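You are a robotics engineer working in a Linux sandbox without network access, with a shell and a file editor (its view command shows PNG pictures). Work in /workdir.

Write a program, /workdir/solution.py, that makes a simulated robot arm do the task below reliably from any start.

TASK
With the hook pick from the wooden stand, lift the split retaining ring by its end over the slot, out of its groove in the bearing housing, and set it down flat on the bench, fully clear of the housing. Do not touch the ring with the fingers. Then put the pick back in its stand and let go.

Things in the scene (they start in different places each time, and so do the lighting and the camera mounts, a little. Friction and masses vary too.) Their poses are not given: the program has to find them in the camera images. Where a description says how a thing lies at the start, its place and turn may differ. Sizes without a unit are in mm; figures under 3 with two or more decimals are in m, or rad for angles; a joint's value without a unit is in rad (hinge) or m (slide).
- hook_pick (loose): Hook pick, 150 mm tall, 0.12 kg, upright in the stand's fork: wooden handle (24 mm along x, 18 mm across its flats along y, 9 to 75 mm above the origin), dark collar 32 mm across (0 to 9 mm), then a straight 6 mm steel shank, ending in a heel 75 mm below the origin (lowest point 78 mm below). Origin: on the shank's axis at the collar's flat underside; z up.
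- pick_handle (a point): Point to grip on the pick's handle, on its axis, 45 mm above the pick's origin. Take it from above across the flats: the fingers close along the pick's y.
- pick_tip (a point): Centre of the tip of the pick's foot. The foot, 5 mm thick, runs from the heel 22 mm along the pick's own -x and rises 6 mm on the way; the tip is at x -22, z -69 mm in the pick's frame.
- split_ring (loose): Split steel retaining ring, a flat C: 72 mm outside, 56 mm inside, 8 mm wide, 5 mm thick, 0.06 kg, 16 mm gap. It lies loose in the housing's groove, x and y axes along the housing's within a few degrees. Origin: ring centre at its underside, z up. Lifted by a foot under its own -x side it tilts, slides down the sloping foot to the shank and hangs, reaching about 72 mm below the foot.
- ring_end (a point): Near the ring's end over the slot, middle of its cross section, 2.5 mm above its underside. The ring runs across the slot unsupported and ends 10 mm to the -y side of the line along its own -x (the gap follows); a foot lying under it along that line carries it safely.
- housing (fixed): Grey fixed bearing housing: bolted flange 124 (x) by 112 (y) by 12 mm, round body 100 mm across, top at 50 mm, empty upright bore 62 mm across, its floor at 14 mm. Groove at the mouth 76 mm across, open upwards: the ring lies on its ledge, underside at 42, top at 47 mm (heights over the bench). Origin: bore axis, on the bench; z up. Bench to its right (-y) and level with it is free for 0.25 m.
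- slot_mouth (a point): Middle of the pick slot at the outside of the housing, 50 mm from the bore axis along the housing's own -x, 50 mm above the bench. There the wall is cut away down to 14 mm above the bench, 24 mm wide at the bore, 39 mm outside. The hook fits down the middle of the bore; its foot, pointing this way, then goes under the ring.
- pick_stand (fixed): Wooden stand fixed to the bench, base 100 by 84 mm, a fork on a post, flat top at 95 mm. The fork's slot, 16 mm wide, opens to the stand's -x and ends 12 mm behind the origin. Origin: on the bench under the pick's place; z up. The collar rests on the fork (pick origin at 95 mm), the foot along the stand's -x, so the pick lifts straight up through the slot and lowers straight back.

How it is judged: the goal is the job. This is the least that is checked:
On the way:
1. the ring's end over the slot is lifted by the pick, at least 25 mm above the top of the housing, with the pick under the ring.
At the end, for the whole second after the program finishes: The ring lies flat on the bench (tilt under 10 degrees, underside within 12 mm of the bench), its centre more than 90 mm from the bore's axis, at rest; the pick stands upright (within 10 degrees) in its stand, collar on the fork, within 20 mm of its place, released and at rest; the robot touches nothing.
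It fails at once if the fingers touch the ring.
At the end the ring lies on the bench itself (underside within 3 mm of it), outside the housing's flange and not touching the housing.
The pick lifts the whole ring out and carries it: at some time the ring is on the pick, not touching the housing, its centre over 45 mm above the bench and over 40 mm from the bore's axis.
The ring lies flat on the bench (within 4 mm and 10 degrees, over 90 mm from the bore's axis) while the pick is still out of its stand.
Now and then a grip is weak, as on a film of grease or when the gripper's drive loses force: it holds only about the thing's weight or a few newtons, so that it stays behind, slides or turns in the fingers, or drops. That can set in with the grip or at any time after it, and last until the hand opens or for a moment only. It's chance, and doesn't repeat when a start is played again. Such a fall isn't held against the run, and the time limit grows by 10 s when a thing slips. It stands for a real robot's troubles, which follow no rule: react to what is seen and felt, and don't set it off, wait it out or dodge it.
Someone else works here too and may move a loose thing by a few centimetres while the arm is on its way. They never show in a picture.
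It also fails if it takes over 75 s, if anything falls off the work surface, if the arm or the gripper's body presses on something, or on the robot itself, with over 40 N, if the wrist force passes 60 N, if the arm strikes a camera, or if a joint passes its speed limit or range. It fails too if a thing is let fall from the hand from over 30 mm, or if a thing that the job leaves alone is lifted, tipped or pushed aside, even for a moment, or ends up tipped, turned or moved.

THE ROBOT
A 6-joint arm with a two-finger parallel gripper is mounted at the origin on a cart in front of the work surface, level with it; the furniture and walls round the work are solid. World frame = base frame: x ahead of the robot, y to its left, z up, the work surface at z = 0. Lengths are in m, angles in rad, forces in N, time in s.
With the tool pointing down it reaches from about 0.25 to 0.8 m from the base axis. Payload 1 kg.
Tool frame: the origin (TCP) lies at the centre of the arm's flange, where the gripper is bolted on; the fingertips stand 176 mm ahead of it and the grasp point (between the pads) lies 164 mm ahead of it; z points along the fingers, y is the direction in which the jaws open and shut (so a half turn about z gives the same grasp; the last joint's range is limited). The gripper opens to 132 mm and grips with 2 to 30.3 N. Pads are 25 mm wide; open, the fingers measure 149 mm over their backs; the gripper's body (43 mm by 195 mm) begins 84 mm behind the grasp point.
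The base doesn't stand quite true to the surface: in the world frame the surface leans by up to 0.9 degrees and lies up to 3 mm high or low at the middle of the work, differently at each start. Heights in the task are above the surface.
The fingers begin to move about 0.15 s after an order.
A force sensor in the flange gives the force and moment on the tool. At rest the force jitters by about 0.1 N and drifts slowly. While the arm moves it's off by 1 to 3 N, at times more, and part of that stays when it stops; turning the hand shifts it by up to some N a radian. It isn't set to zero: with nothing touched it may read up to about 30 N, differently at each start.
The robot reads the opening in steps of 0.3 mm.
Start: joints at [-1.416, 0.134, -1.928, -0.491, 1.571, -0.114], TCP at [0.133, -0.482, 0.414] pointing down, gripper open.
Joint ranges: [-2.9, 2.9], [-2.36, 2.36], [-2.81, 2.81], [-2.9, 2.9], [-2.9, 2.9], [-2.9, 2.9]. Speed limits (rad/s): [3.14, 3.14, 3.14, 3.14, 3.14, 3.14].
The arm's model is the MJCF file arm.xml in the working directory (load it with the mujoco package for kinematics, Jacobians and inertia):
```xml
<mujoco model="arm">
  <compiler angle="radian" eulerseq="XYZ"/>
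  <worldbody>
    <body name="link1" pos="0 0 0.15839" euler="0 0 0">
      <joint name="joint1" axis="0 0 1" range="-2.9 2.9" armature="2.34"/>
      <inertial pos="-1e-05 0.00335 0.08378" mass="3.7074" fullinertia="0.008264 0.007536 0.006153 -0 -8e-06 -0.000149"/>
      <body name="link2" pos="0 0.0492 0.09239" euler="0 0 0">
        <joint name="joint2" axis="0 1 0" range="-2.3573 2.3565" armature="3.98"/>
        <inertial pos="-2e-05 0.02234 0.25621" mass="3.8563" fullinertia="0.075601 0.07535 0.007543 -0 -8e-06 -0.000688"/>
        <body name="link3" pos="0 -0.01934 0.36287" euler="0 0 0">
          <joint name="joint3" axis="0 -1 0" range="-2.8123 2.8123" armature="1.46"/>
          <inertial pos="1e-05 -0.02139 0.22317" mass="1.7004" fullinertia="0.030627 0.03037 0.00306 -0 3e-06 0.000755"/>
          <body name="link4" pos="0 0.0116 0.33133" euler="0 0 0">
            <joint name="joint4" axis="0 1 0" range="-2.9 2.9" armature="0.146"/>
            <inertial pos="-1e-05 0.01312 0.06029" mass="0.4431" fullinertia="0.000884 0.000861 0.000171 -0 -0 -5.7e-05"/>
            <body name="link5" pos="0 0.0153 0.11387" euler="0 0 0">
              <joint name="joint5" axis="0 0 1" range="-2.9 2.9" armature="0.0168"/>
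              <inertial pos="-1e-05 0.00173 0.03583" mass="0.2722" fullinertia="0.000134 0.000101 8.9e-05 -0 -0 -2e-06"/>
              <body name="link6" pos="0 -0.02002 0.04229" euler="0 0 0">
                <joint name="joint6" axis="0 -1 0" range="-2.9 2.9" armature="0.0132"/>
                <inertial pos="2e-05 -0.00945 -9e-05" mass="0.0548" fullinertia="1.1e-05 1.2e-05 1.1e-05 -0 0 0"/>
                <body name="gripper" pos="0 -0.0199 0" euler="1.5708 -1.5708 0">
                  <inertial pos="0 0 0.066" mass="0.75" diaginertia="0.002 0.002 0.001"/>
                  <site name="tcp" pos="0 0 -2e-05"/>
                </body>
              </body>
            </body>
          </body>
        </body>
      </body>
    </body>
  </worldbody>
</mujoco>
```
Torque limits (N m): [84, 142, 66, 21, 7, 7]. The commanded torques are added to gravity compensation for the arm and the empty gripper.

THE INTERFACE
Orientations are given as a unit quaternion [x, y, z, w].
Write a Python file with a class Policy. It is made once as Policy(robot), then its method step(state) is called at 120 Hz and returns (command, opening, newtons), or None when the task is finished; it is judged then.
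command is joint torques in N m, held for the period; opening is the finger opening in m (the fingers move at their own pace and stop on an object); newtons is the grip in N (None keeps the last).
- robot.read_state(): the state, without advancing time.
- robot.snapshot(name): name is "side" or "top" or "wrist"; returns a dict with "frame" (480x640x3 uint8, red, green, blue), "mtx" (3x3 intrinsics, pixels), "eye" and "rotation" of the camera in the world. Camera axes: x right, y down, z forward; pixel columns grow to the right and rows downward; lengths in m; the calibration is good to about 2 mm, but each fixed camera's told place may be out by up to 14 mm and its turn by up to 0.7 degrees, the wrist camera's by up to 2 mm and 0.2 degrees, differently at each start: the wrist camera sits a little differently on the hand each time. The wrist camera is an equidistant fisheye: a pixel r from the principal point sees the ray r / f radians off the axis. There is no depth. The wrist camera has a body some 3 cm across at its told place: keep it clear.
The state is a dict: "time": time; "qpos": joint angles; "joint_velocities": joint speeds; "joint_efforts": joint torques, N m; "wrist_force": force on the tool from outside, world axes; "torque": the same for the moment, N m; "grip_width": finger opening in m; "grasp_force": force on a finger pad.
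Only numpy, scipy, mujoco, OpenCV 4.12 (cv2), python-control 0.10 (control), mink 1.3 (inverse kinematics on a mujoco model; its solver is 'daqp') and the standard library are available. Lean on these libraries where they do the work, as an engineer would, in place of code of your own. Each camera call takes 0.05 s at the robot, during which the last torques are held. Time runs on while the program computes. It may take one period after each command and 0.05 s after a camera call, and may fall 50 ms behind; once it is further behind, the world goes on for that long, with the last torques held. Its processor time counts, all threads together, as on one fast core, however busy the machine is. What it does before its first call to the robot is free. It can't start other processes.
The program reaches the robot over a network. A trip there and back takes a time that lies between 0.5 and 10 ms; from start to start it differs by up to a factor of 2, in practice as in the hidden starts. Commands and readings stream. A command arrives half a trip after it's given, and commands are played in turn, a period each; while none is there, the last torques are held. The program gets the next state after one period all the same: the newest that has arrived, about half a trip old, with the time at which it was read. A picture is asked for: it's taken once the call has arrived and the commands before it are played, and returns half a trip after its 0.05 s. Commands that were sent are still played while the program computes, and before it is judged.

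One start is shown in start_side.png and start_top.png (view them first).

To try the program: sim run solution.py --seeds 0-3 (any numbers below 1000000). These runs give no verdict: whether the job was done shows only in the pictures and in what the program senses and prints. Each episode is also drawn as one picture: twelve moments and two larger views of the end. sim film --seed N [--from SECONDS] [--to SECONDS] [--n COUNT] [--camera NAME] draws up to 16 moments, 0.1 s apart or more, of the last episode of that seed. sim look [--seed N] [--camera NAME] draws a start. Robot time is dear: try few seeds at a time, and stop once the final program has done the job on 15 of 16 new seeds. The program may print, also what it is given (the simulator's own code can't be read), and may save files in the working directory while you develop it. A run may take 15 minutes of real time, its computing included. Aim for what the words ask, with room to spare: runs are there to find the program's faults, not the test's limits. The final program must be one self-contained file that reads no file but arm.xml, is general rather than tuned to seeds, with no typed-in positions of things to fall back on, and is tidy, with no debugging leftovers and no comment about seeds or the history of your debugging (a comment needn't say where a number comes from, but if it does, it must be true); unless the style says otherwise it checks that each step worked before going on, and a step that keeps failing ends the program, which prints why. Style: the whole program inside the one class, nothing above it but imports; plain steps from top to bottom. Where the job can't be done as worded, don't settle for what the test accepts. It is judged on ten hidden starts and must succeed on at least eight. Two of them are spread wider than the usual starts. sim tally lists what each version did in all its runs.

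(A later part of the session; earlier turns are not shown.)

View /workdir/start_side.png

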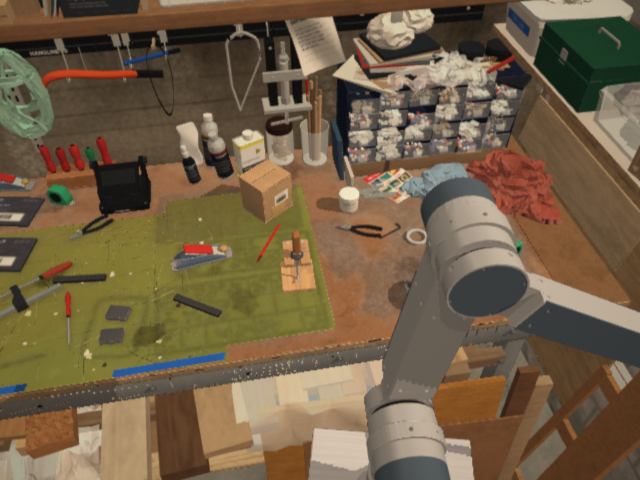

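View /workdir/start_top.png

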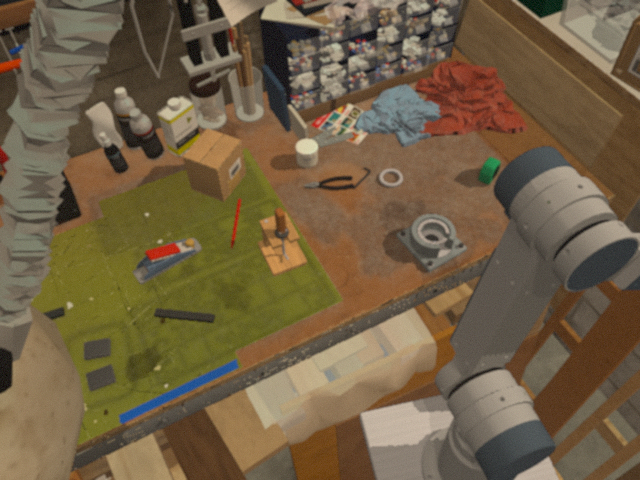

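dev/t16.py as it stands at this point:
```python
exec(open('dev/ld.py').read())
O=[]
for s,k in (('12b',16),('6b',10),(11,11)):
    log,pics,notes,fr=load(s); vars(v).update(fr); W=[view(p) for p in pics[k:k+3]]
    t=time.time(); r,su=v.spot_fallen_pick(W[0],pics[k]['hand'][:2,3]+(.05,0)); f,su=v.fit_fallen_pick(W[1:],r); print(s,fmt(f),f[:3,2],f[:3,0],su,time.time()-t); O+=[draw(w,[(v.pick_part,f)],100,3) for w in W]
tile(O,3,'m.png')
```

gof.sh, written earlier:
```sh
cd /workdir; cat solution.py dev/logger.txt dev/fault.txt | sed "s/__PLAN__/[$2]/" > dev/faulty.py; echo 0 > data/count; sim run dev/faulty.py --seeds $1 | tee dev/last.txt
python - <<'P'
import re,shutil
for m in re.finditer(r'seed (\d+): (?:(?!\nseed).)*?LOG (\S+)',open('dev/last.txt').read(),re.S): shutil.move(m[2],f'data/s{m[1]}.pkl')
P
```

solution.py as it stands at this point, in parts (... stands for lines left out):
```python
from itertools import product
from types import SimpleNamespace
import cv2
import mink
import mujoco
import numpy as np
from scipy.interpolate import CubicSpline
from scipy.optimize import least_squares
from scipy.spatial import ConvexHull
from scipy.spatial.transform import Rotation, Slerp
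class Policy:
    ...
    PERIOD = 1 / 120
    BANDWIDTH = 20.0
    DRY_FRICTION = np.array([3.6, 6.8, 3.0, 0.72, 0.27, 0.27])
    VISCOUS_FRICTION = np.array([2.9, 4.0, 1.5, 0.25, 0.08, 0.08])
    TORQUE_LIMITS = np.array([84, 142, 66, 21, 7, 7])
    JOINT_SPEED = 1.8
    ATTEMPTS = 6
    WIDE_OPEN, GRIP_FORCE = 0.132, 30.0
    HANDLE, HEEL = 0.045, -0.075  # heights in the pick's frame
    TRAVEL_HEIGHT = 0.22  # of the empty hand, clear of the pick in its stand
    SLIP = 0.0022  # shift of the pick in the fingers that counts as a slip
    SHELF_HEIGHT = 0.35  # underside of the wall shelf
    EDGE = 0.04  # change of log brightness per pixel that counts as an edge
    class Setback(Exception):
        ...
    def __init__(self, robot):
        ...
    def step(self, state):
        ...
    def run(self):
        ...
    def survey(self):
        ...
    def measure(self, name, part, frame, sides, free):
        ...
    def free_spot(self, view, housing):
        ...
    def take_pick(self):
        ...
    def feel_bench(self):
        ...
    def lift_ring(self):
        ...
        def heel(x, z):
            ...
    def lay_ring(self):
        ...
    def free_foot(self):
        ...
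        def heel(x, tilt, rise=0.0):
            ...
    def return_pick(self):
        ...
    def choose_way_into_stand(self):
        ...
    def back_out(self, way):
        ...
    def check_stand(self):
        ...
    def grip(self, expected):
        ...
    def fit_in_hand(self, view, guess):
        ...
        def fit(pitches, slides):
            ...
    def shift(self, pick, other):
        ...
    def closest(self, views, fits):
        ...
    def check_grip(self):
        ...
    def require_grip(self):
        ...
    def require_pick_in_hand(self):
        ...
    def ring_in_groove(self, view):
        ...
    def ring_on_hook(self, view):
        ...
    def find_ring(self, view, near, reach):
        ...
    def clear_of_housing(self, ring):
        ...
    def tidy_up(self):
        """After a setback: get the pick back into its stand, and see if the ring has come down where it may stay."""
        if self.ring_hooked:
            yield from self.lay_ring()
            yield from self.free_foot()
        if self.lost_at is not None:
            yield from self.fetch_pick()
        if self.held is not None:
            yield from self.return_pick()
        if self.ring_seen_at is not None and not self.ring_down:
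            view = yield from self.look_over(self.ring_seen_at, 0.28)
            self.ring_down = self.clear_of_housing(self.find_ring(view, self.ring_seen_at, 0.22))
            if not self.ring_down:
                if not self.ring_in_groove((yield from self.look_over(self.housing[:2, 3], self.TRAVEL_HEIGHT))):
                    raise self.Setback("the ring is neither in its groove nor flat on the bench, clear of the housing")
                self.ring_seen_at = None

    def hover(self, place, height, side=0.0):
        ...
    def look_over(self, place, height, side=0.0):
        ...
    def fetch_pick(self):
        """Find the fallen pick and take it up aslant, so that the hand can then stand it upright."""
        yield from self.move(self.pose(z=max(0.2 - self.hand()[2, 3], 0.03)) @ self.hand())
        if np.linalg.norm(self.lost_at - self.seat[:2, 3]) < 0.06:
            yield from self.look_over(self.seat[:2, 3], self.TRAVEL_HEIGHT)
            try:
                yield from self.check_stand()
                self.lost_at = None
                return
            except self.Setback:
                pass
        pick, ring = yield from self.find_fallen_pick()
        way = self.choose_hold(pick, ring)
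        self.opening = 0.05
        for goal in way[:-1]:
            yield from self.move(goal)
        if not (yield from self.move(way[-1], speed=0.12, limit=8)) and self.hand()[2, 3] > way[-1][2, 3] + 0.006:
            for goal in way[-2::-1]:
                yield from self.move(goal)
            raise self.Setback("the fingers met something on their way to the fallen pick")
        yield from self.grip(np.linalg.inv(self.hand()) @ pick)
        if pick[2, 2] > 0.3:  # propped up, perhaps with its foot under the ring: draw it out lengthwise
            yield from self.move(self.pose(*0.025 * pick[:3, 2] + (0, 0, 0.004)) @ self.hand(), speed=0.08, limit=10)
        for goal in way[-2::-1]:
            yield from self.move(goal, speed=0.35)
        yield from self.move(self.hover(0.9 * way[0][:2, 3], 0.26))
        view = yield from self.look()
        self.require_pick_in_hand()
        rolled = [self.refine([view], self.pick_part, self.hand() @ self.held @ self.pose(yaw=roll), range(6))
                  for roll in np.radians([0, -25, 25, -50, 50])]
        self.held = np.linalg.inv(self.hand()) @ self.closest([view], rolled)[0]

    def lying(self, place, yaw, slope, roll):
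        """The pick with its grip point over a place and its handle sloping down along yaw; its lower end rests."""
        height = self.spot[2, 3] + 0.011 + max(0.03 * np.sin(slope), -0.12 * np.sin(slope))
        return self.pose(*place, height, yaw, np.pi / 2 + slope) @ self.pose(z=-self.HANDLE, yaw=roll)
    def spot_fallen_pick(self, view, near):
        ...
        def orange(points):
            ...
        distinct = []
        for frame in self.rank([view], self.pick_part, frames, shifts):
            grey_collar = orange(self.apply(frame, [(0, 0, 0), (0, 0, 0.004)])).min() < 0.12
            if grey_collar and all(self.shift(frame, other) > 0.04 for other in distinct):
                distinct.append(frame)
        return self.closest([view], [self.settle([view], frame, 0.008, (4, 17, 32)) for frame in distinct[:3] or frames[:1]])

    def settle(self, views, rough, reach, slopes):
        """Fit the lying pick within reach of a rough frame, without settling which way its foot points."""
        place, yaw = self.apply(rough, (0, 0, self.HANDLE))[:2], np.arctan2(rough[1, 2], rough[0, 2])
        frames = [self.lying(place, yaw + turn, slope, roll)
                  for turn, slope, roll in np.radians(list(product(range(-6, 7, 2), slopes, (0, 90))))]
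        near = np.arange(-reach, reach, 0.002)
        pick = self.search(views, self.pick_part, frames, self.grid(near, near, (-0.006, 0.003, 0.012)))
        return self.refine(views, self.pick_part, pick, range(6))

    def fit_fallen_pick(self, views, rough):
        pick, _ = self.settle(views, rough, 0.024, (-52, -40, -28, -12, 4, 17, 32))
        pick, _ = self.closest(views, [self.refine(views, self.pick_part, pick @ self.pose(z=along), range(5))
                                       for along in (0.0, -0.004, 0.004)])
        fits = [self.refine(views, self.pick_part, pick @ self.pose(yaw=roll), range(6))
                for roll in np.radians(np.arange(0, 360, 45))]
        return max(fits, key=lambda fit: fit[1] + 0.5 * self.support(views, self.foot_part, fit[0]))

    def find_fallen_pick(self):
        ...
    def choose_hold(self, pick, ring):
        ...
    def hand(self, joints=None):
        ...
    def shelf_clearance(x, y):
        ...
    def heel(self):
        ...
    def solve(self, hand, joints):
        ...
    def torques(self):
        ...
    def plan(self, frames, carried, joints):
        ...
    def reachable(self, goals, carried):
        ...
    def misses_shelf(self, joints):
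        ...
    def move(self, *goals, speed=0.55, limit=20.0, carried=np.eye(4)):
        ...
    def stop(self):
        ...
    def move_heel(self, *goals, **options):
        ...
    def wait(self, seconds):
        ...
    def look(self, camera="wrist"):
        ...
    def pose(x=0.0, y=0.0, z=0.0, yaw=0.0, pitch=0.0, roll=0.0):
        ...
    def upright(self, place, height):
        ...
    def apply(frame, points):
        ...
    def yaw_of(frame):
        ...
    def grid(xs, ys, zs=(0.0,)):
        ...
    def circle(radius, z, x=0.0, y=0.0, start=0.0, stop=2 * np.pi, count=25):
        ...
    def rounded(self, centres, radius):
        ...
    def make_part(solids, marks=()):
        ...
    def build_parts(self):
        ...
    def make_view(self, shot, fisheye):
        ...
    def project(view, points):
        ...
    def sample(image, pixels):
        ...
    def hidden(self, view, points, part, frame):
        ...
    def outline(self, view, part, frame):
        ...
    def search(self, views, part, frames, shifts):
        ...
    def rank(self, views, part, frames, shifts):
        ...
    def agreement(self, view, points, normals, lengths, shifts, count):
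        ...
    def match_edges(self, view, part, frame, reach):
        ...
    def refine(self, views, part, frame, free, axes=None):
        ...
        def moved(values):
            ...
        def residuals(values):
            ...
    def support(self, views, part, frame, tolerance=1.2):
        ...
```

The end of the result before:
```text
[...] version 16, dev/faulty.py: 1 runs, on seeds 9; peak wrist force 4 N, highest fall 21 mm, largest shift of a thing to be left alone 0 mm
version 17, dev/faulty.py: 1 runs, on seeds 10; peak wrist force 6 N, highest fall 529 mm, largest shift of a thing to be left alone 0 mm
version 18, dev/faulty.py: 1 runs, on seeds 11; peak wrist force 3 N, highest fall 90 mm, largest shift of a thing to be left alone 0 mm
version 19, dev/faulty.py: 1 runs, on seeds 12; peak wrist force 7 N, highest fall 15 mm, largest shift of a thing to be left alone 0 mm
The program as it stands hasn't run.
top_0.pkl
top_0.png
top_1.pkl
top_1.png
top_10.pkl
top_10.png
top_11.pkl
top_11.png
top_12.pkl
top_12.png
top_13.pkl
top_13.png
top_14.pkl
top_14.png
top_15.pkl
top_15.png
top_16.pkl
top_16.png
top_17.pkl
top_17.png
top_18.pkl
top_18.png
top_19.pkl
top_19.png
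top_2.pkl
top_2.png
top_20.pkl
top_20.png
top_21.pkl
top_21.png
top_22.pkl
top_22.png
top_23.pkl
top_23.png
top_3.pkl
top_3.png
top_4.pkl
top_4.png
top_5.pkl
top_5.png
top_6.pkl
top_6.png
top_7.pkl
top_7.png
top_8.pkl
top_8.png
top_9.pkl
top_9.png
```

```bash
cd /workdir && cp solution.py dev/sol_before_final.py && python - <<'P'
exec(open('dev/edit.py').read())
rep("""    def settle(self, views, rough, reach, slopes):
        \"\"\"Fit the lying pick within reach of a rough frame, without settling which way its foot points.\"\"\"""",
"""    def settle(self, views, rough, reach, slopes, rises=(-0.006, 0.003, 0.012)):
        \"\"\"Fit the lying pick within reach of a rough frame, without settling which way its foot points.\"\"\"""")
rep("self.grid(near, near, (-0.006, 0.003, 0.012)))","self.grid(near, near, rises))")
rep("""        pick, _ = self.settle(views, rough, 0.024, (-52, -40, -28, -12, 4, 17, 32))
""","""        pick, _ = self.closest(views, [self.settle(views, rough, 0.024, (-52, -40, -28, -12, 4, 17, 32)),
                                       self.settle(views, rough, 0.03, (-8, 4), (0.038, 0.046, 0.054))])  # across the housing
""")
save()
P
python dev/t16.py
```

View /workdir/m.png

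```text
12b [556.6  20.4  64.9 -25.7  80.8  -2.5] [ 0.908 -0.388  0.16 ] [ 0.145 -0.069 -0.987] 0.8127561790656259 5.008172988891602
6b [ 585.9 -304.3   18.3   26.4    2.9   96.5] [ 0.436 -0.893 -0.112] [ 0.895  0.444 -0.051] 0.9346301308303602 4.141654014587402
11 [ 606.8  -29.1   14.6  -50.6   81.3 -109.6] [ 0.516  0.855 -0.051] [ 0.096 -0.116 -0.989] 0.9410658946418246 3.321403741836548
```

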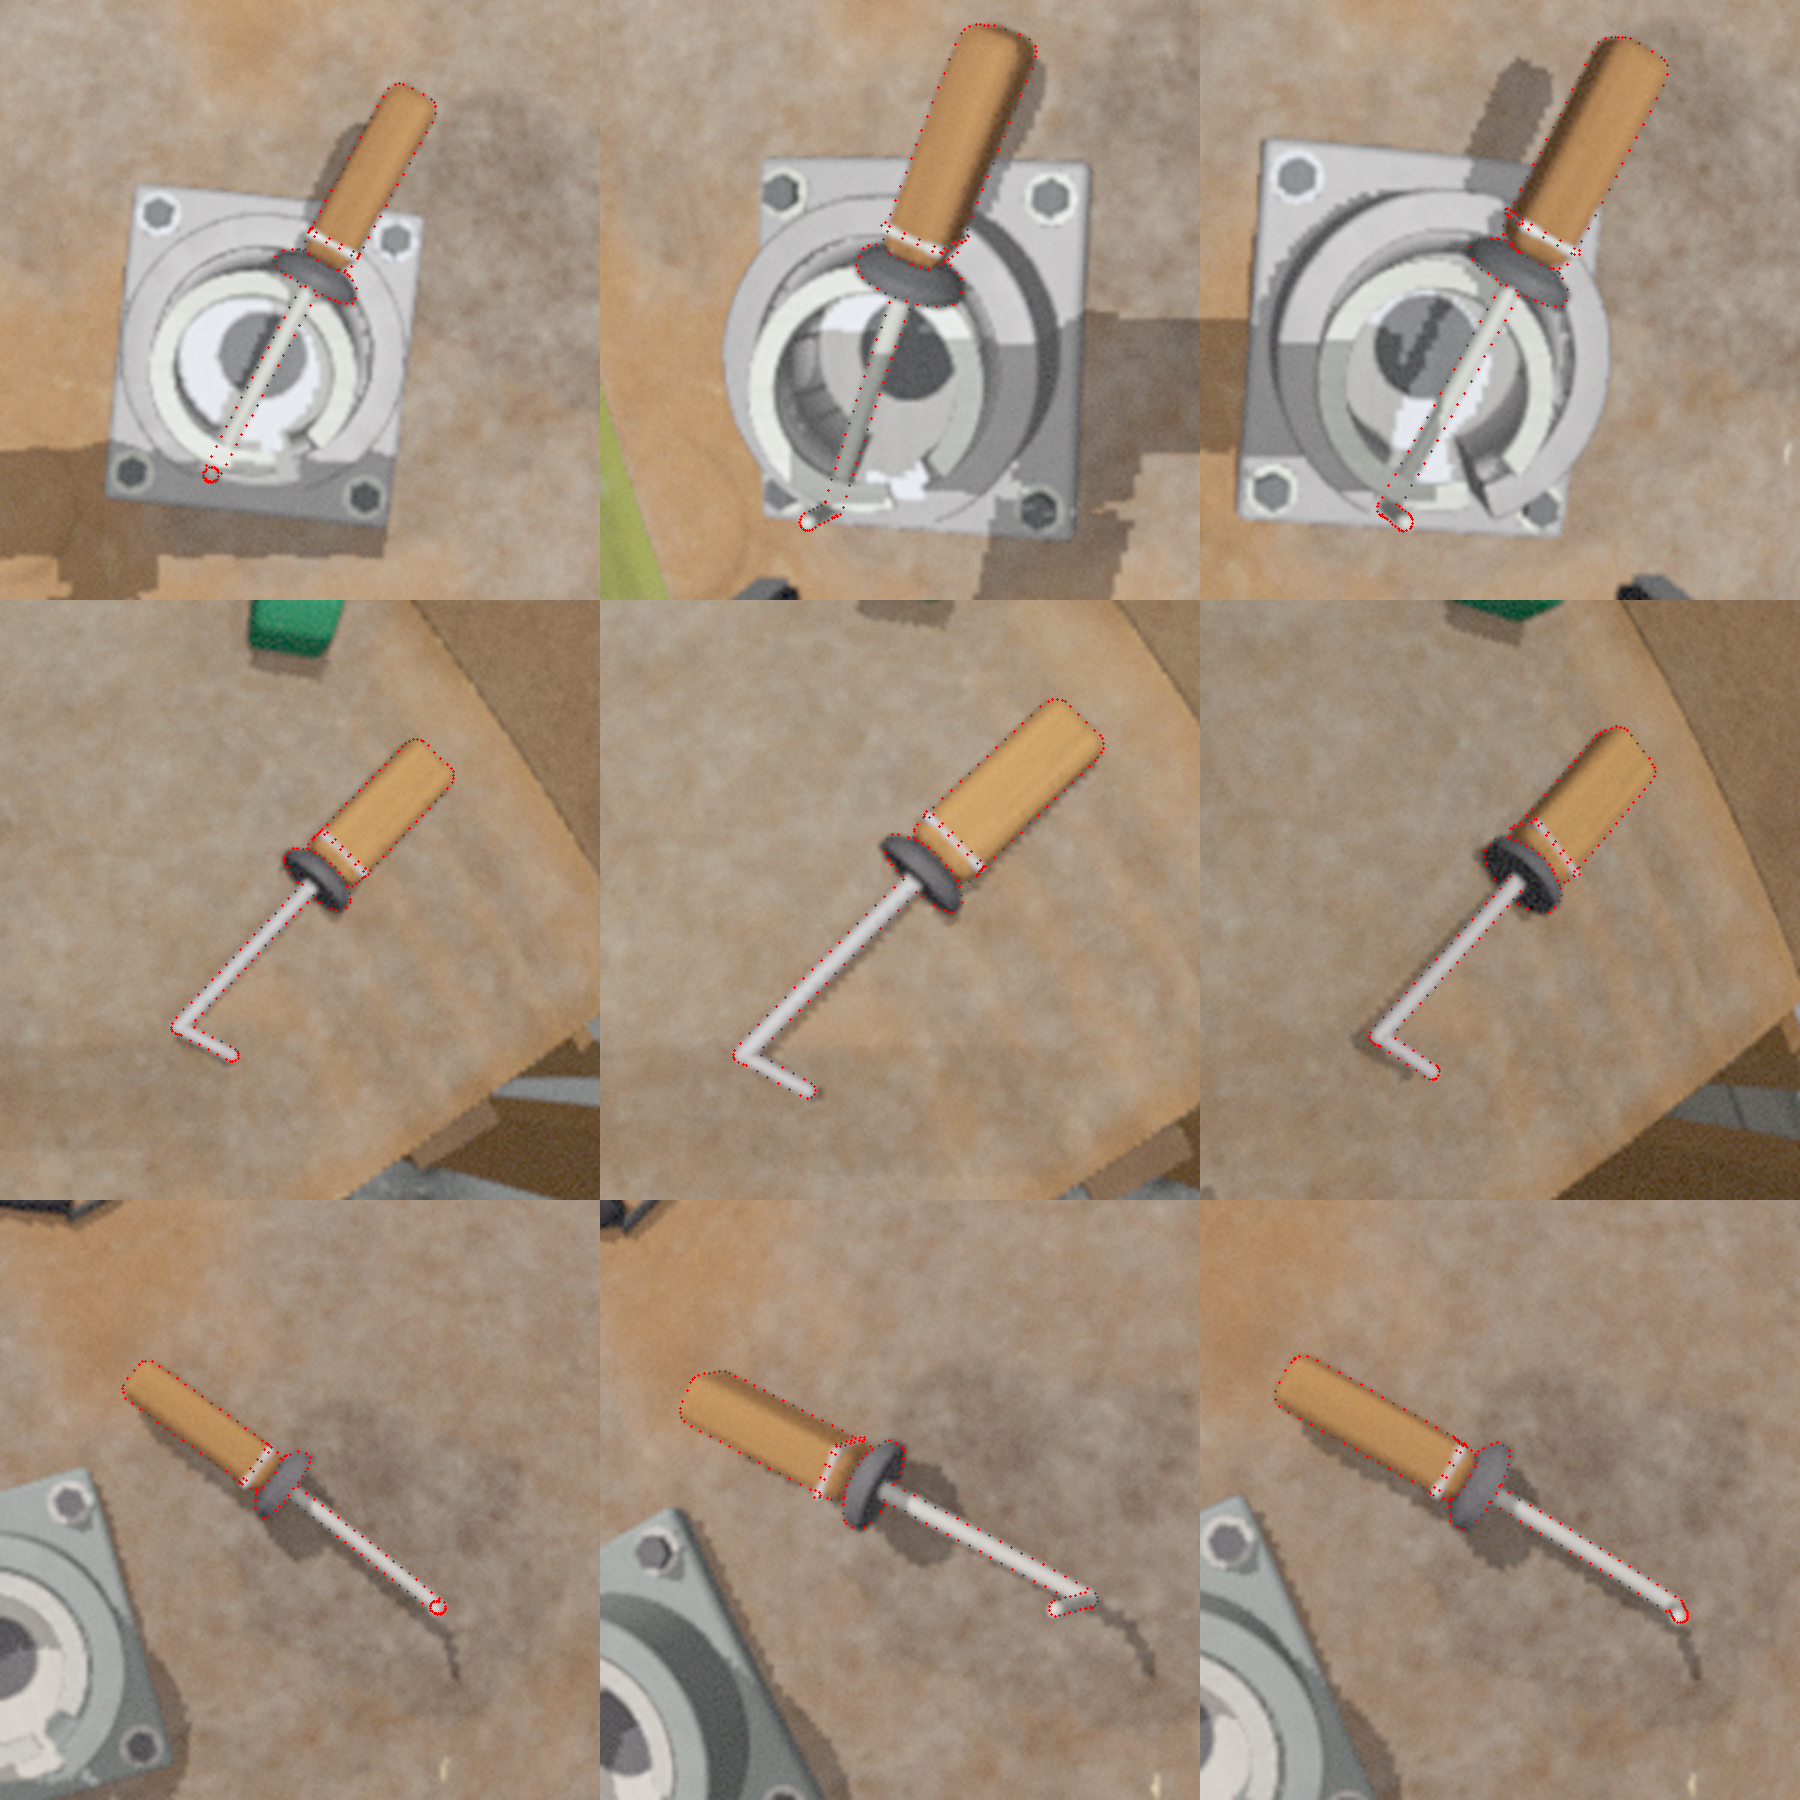

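```bash
cd /workdir && python - <<'P'
exec(open('dev/edit.py').read())
rep("""        if pick[2, 2] > 0.3:  # propped up, perhaps with its foot under the ring: draw it out lengthwise
            yield from self.move(self.pose(*0.025 * pick[:3, 2] + (0, 0, 0.004)) @ self.hand(), speed=0.08, limit=10)
        for goal in way[-2::-1]:
            yield from self.move(goal, speed=0.35)
""","""        in_housing = np.linalg.norm(self.heel()[:2, 3] - self.housing[:2, 3]) < 0.055
        for goal in way[-2::-1]:
            yield from self.move(goal, speed=0.12 if in_housing else 0.35)
""")
rep("""        self.held = np.linalg.inv(self.hand()) @ self.closest([view], rolled)[0]
""","""        self.held = np.linalg.inv(self.hand()) @ self.closest([view], rolled)[0]
        if in_housing:  # the ring may have come up with the hook
            yield from self.move_heel(self.spot @ self.pose(0.08, 0, 0.135), speed=0.3)
            yield from self.check_grip()
            self.ring_hooked = self.ring_on_hook(self.view)
""")
rep("""        if self.ring_hooked:
            yield from self.lay_ring()
            yield from self.free_foot()
        if self.lost_at is not None:
            yield from self.fetch_pick()
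""","""        if self.lost_at is not None:
            yield from self.fetch_pick()
        if self.ring_hooked:
            yield from self.lay_ring()
            yield from self.free_foot()
""")
rep("""        pick, _ = self.closest(views, [self.settle(views, rough, 0.024, (-52, -40, -28, -12, 4, 17, 32)),
                                       self.settle(views, rough, 0.03, (-8, 4), (0.038, 0.046, 0.054))])  # across the housing
""","""        fits = [self.settle(views, rough, 0.024, (-52, -40, -28, -12, 4, 17, 32))]
        if np.linalg.norm(rough[:2, 3] - self.housing[:2, 3]) < 0.1:  # it may lie across the housing's top
            fits.append(self.settle(views, rough, 0.03, (-8, 4), (0.038, 0.046, 0.054)))
        pick, _ = self.closest(views, fits)
""")
save()
P
bash dev/gof.sh 12 "('lift',3.8,.9,.021)"
```

```bash
cd /workdir && cat > dev/t17.py <<'P'
exec(open('dev/ld.py').read())
O=[]
for s in range(24):
    p=pickle.load(open(f'looks/top_{s}.pkl','rb')); p=dict(p)
    R=np.array(p['rotation'])
    if R.shape==(3,3): p['rotation']=Rotation.from_matrix(R).as_quat()
    top=v.make_view(p,False)
    reach = v.grid(np.arange(-0.27, 0.27, 0.007), np.arange(-0.62, 0.62, 0.007))
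    turns = [v.pose(x=0.57, yaw=yaw) for yaw in np.radians(np.arange(-78, 79, 13))]
    (h,a),(st,b) = (v.refine([top], part, v.search([top], part, turns, reach), (0, 1, 5)) for part in (v.housing_part, v.stand_part))
    try: o=v.free_spot(top,h)
    except Exception as e: o=np.zeros(3); print(e)
    sp=h[:3,3]+o
    print(s,fmt(h)[[0,1,3]],round(a,2),fmt(st)[[0,1,3]],round(b,2),(o*1e3).round(),round(np.hypot(*sp[:2]),3),round(v.shelf_clearance(*sp[:2]),3))
    im=p['frame'][...,::-1].copy()
    for pt,f in ((v.housing_part,h),(v.stand_part,st),(v.ring_part,v.pose(*sp))):
        for u in v.project(top,v.apply(f,pt.points)): cv2.circle(im,tuple(np.round(u).astype(int).tolist()),0,(0,0,255),-1)
    O.append(im[110:400,90:560])
tile(O,4,'m2.png')
P
python dev/t17.py
```

```text
seed 12: ran (49.74 s, 3.54 s of it while the program computed)
  peaks (forces smoothed over 0.04 s; joint_speed as a share of its limit): {'wrist_N': 13.16, 'joint_speed': 0.53}
  printed:
    FAULT ('lift', 3.8, 0.9, 0.021)
    Setback at 18.3 s: the pick is not in the hand
    Setback at 37.7 s: the pick met something on its way into the stand
    Setback at 39.4 s: the pick met something on its way into the stand
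    Setback at 40.8 s: the pick met something on its way into the stand
    The pick has shifted 6 mm in the fingers at 41.1 s
    Setback at 47.0 s: the ring is neither in its groove nor flat on the bench, clear of the housing
    Setback at 48.3 s: the ring is neither in its groove nor flat on the bench, clear of the housing
    Giving up: 6 attempts have failed
    LOG data/r_29232_32261.pkl
seed 12 drawn, picture: /workdir/pics/film_23_12.png
1 run
```

```text
0 [619.5  29.5 -28.4] 0.77 [591.1 382.2 -21.3] 0.7 [ -18. -160.    0.] 0.615 0.277
1 [581.8  26.5   0.8] 0.72 [664.7 260.5   1.4] 0.75 [  24. -164.    0.] 0.621 0.269
2 [590.2  65.3 -27.5] 0.76 [411.6 412.8 -15.9] 0.71 [   0. -220.    0.] 0.61 0.257
3 [480.9 -37.8  15.4] 0.72 [453.2 319.7  -0.9] 0.6 [  86. -154.    0.] 0.598 0.227
4 [678.2  94.8  15.8] 0.77 [476.9 419.   -6.2] 0.73 [ -44. -152.    0.] 0.637 0.339
5 [647.5 -54.3 -23.4] 0.69 [494.4 274.5 -11.9] 0.74 [ -60. -158.    0.] 0.625 0.202
6 [579.5 -78.6  -0.7] 0.71 [478.3 253.4  13.5] 0.69 [  16. -142.    0.] 0.635 0.192
7 [608.2 -38.3 -46.6] 0.69 [578.2 286.3 -10.3] 0.72 [ -12. -164.    0.] 0.63 0.209
8 [501.  -32.8 -12.9] 0.78 [486.3 273.4 -10.5] 0.76 [  84. -156.    0.] 0.615 0.225
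9 [697.5 105.5  30.1] 0.72 [524.9 399.8 -19.7] 0.69 [ -86. -264.    0.] 0.632 0.248
10 [558.4  23.3 -24.4] 0.7 [580.5 256.4  -7.7] 0.7 [  40. -160.    0.] 0.614 0.272
11 [542.9  76.6  20.1] 0.7 [500.1 456.4  -2.7] 0.7 [  62. -166.    0.] 0.612 0.316
12 [535.9  33.2  -3.5] 0.73 [582.7 306.3   1.6] 0.69 [  54. -254.    0.] 0.63 0.193
13 [603.   85.3 -10.9] 0.66 [506.8 277.9  12.2] 0.65 [  16. -232.    0.] 0.636 0.257
14 [585.   57.1  -0.1] 0.81 [466.4 403.5 -19.6] 0.71 [   2. -220.    0.] 0.609 0.25
15 [661.9   5.7 -22.5] 0.7 [446.6 286.1  13.3] 0.71 [ -58. -158.    0.] 0.623 0.255
16 [486.7  -1.5   0.3] 0.76 [485.9 375.3   7.3] 0.68 [  84. -186.    0.] 0.601 0.23
17 [617.9 -21.1  10.4] 0.77 [536.7 342.5   3.2] 0.68 [ -18. -160.    0.] 0.627 0.229
18 [663.3 -32.4 -36.8] 0.67 [561.2 296.9   8.6] 0.72 [ -38. -160.    0.] 0.654 0.211
19 [630.6  86.5 -25.6] 0.74 [639.  304.7  -3.9] 0.63 [ -60. -248.    0.] 0.593 0.255
20 [538.8 -22.9  13.6] 0.66 [502.6 321.4 -10.4] 0.71 [  48. -160.    0.] 0.615 0.23
21 [654.5  75.9   2.3] 0.67 [530.  371.   10.4] 0.78 [  -6. -140.    0.] 0.652 0.329
22 [535.   83.9  16. ] 0.65 [575.  320.1 -19.3] 0.72 [  72. -244.    0.] 0.628 0.247
23 [702.2  30.4 -10.9] 0.74 [490.9 236.4  -7.1] 0.64 [ -90. -274.    0.] 0.659 0.165
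```

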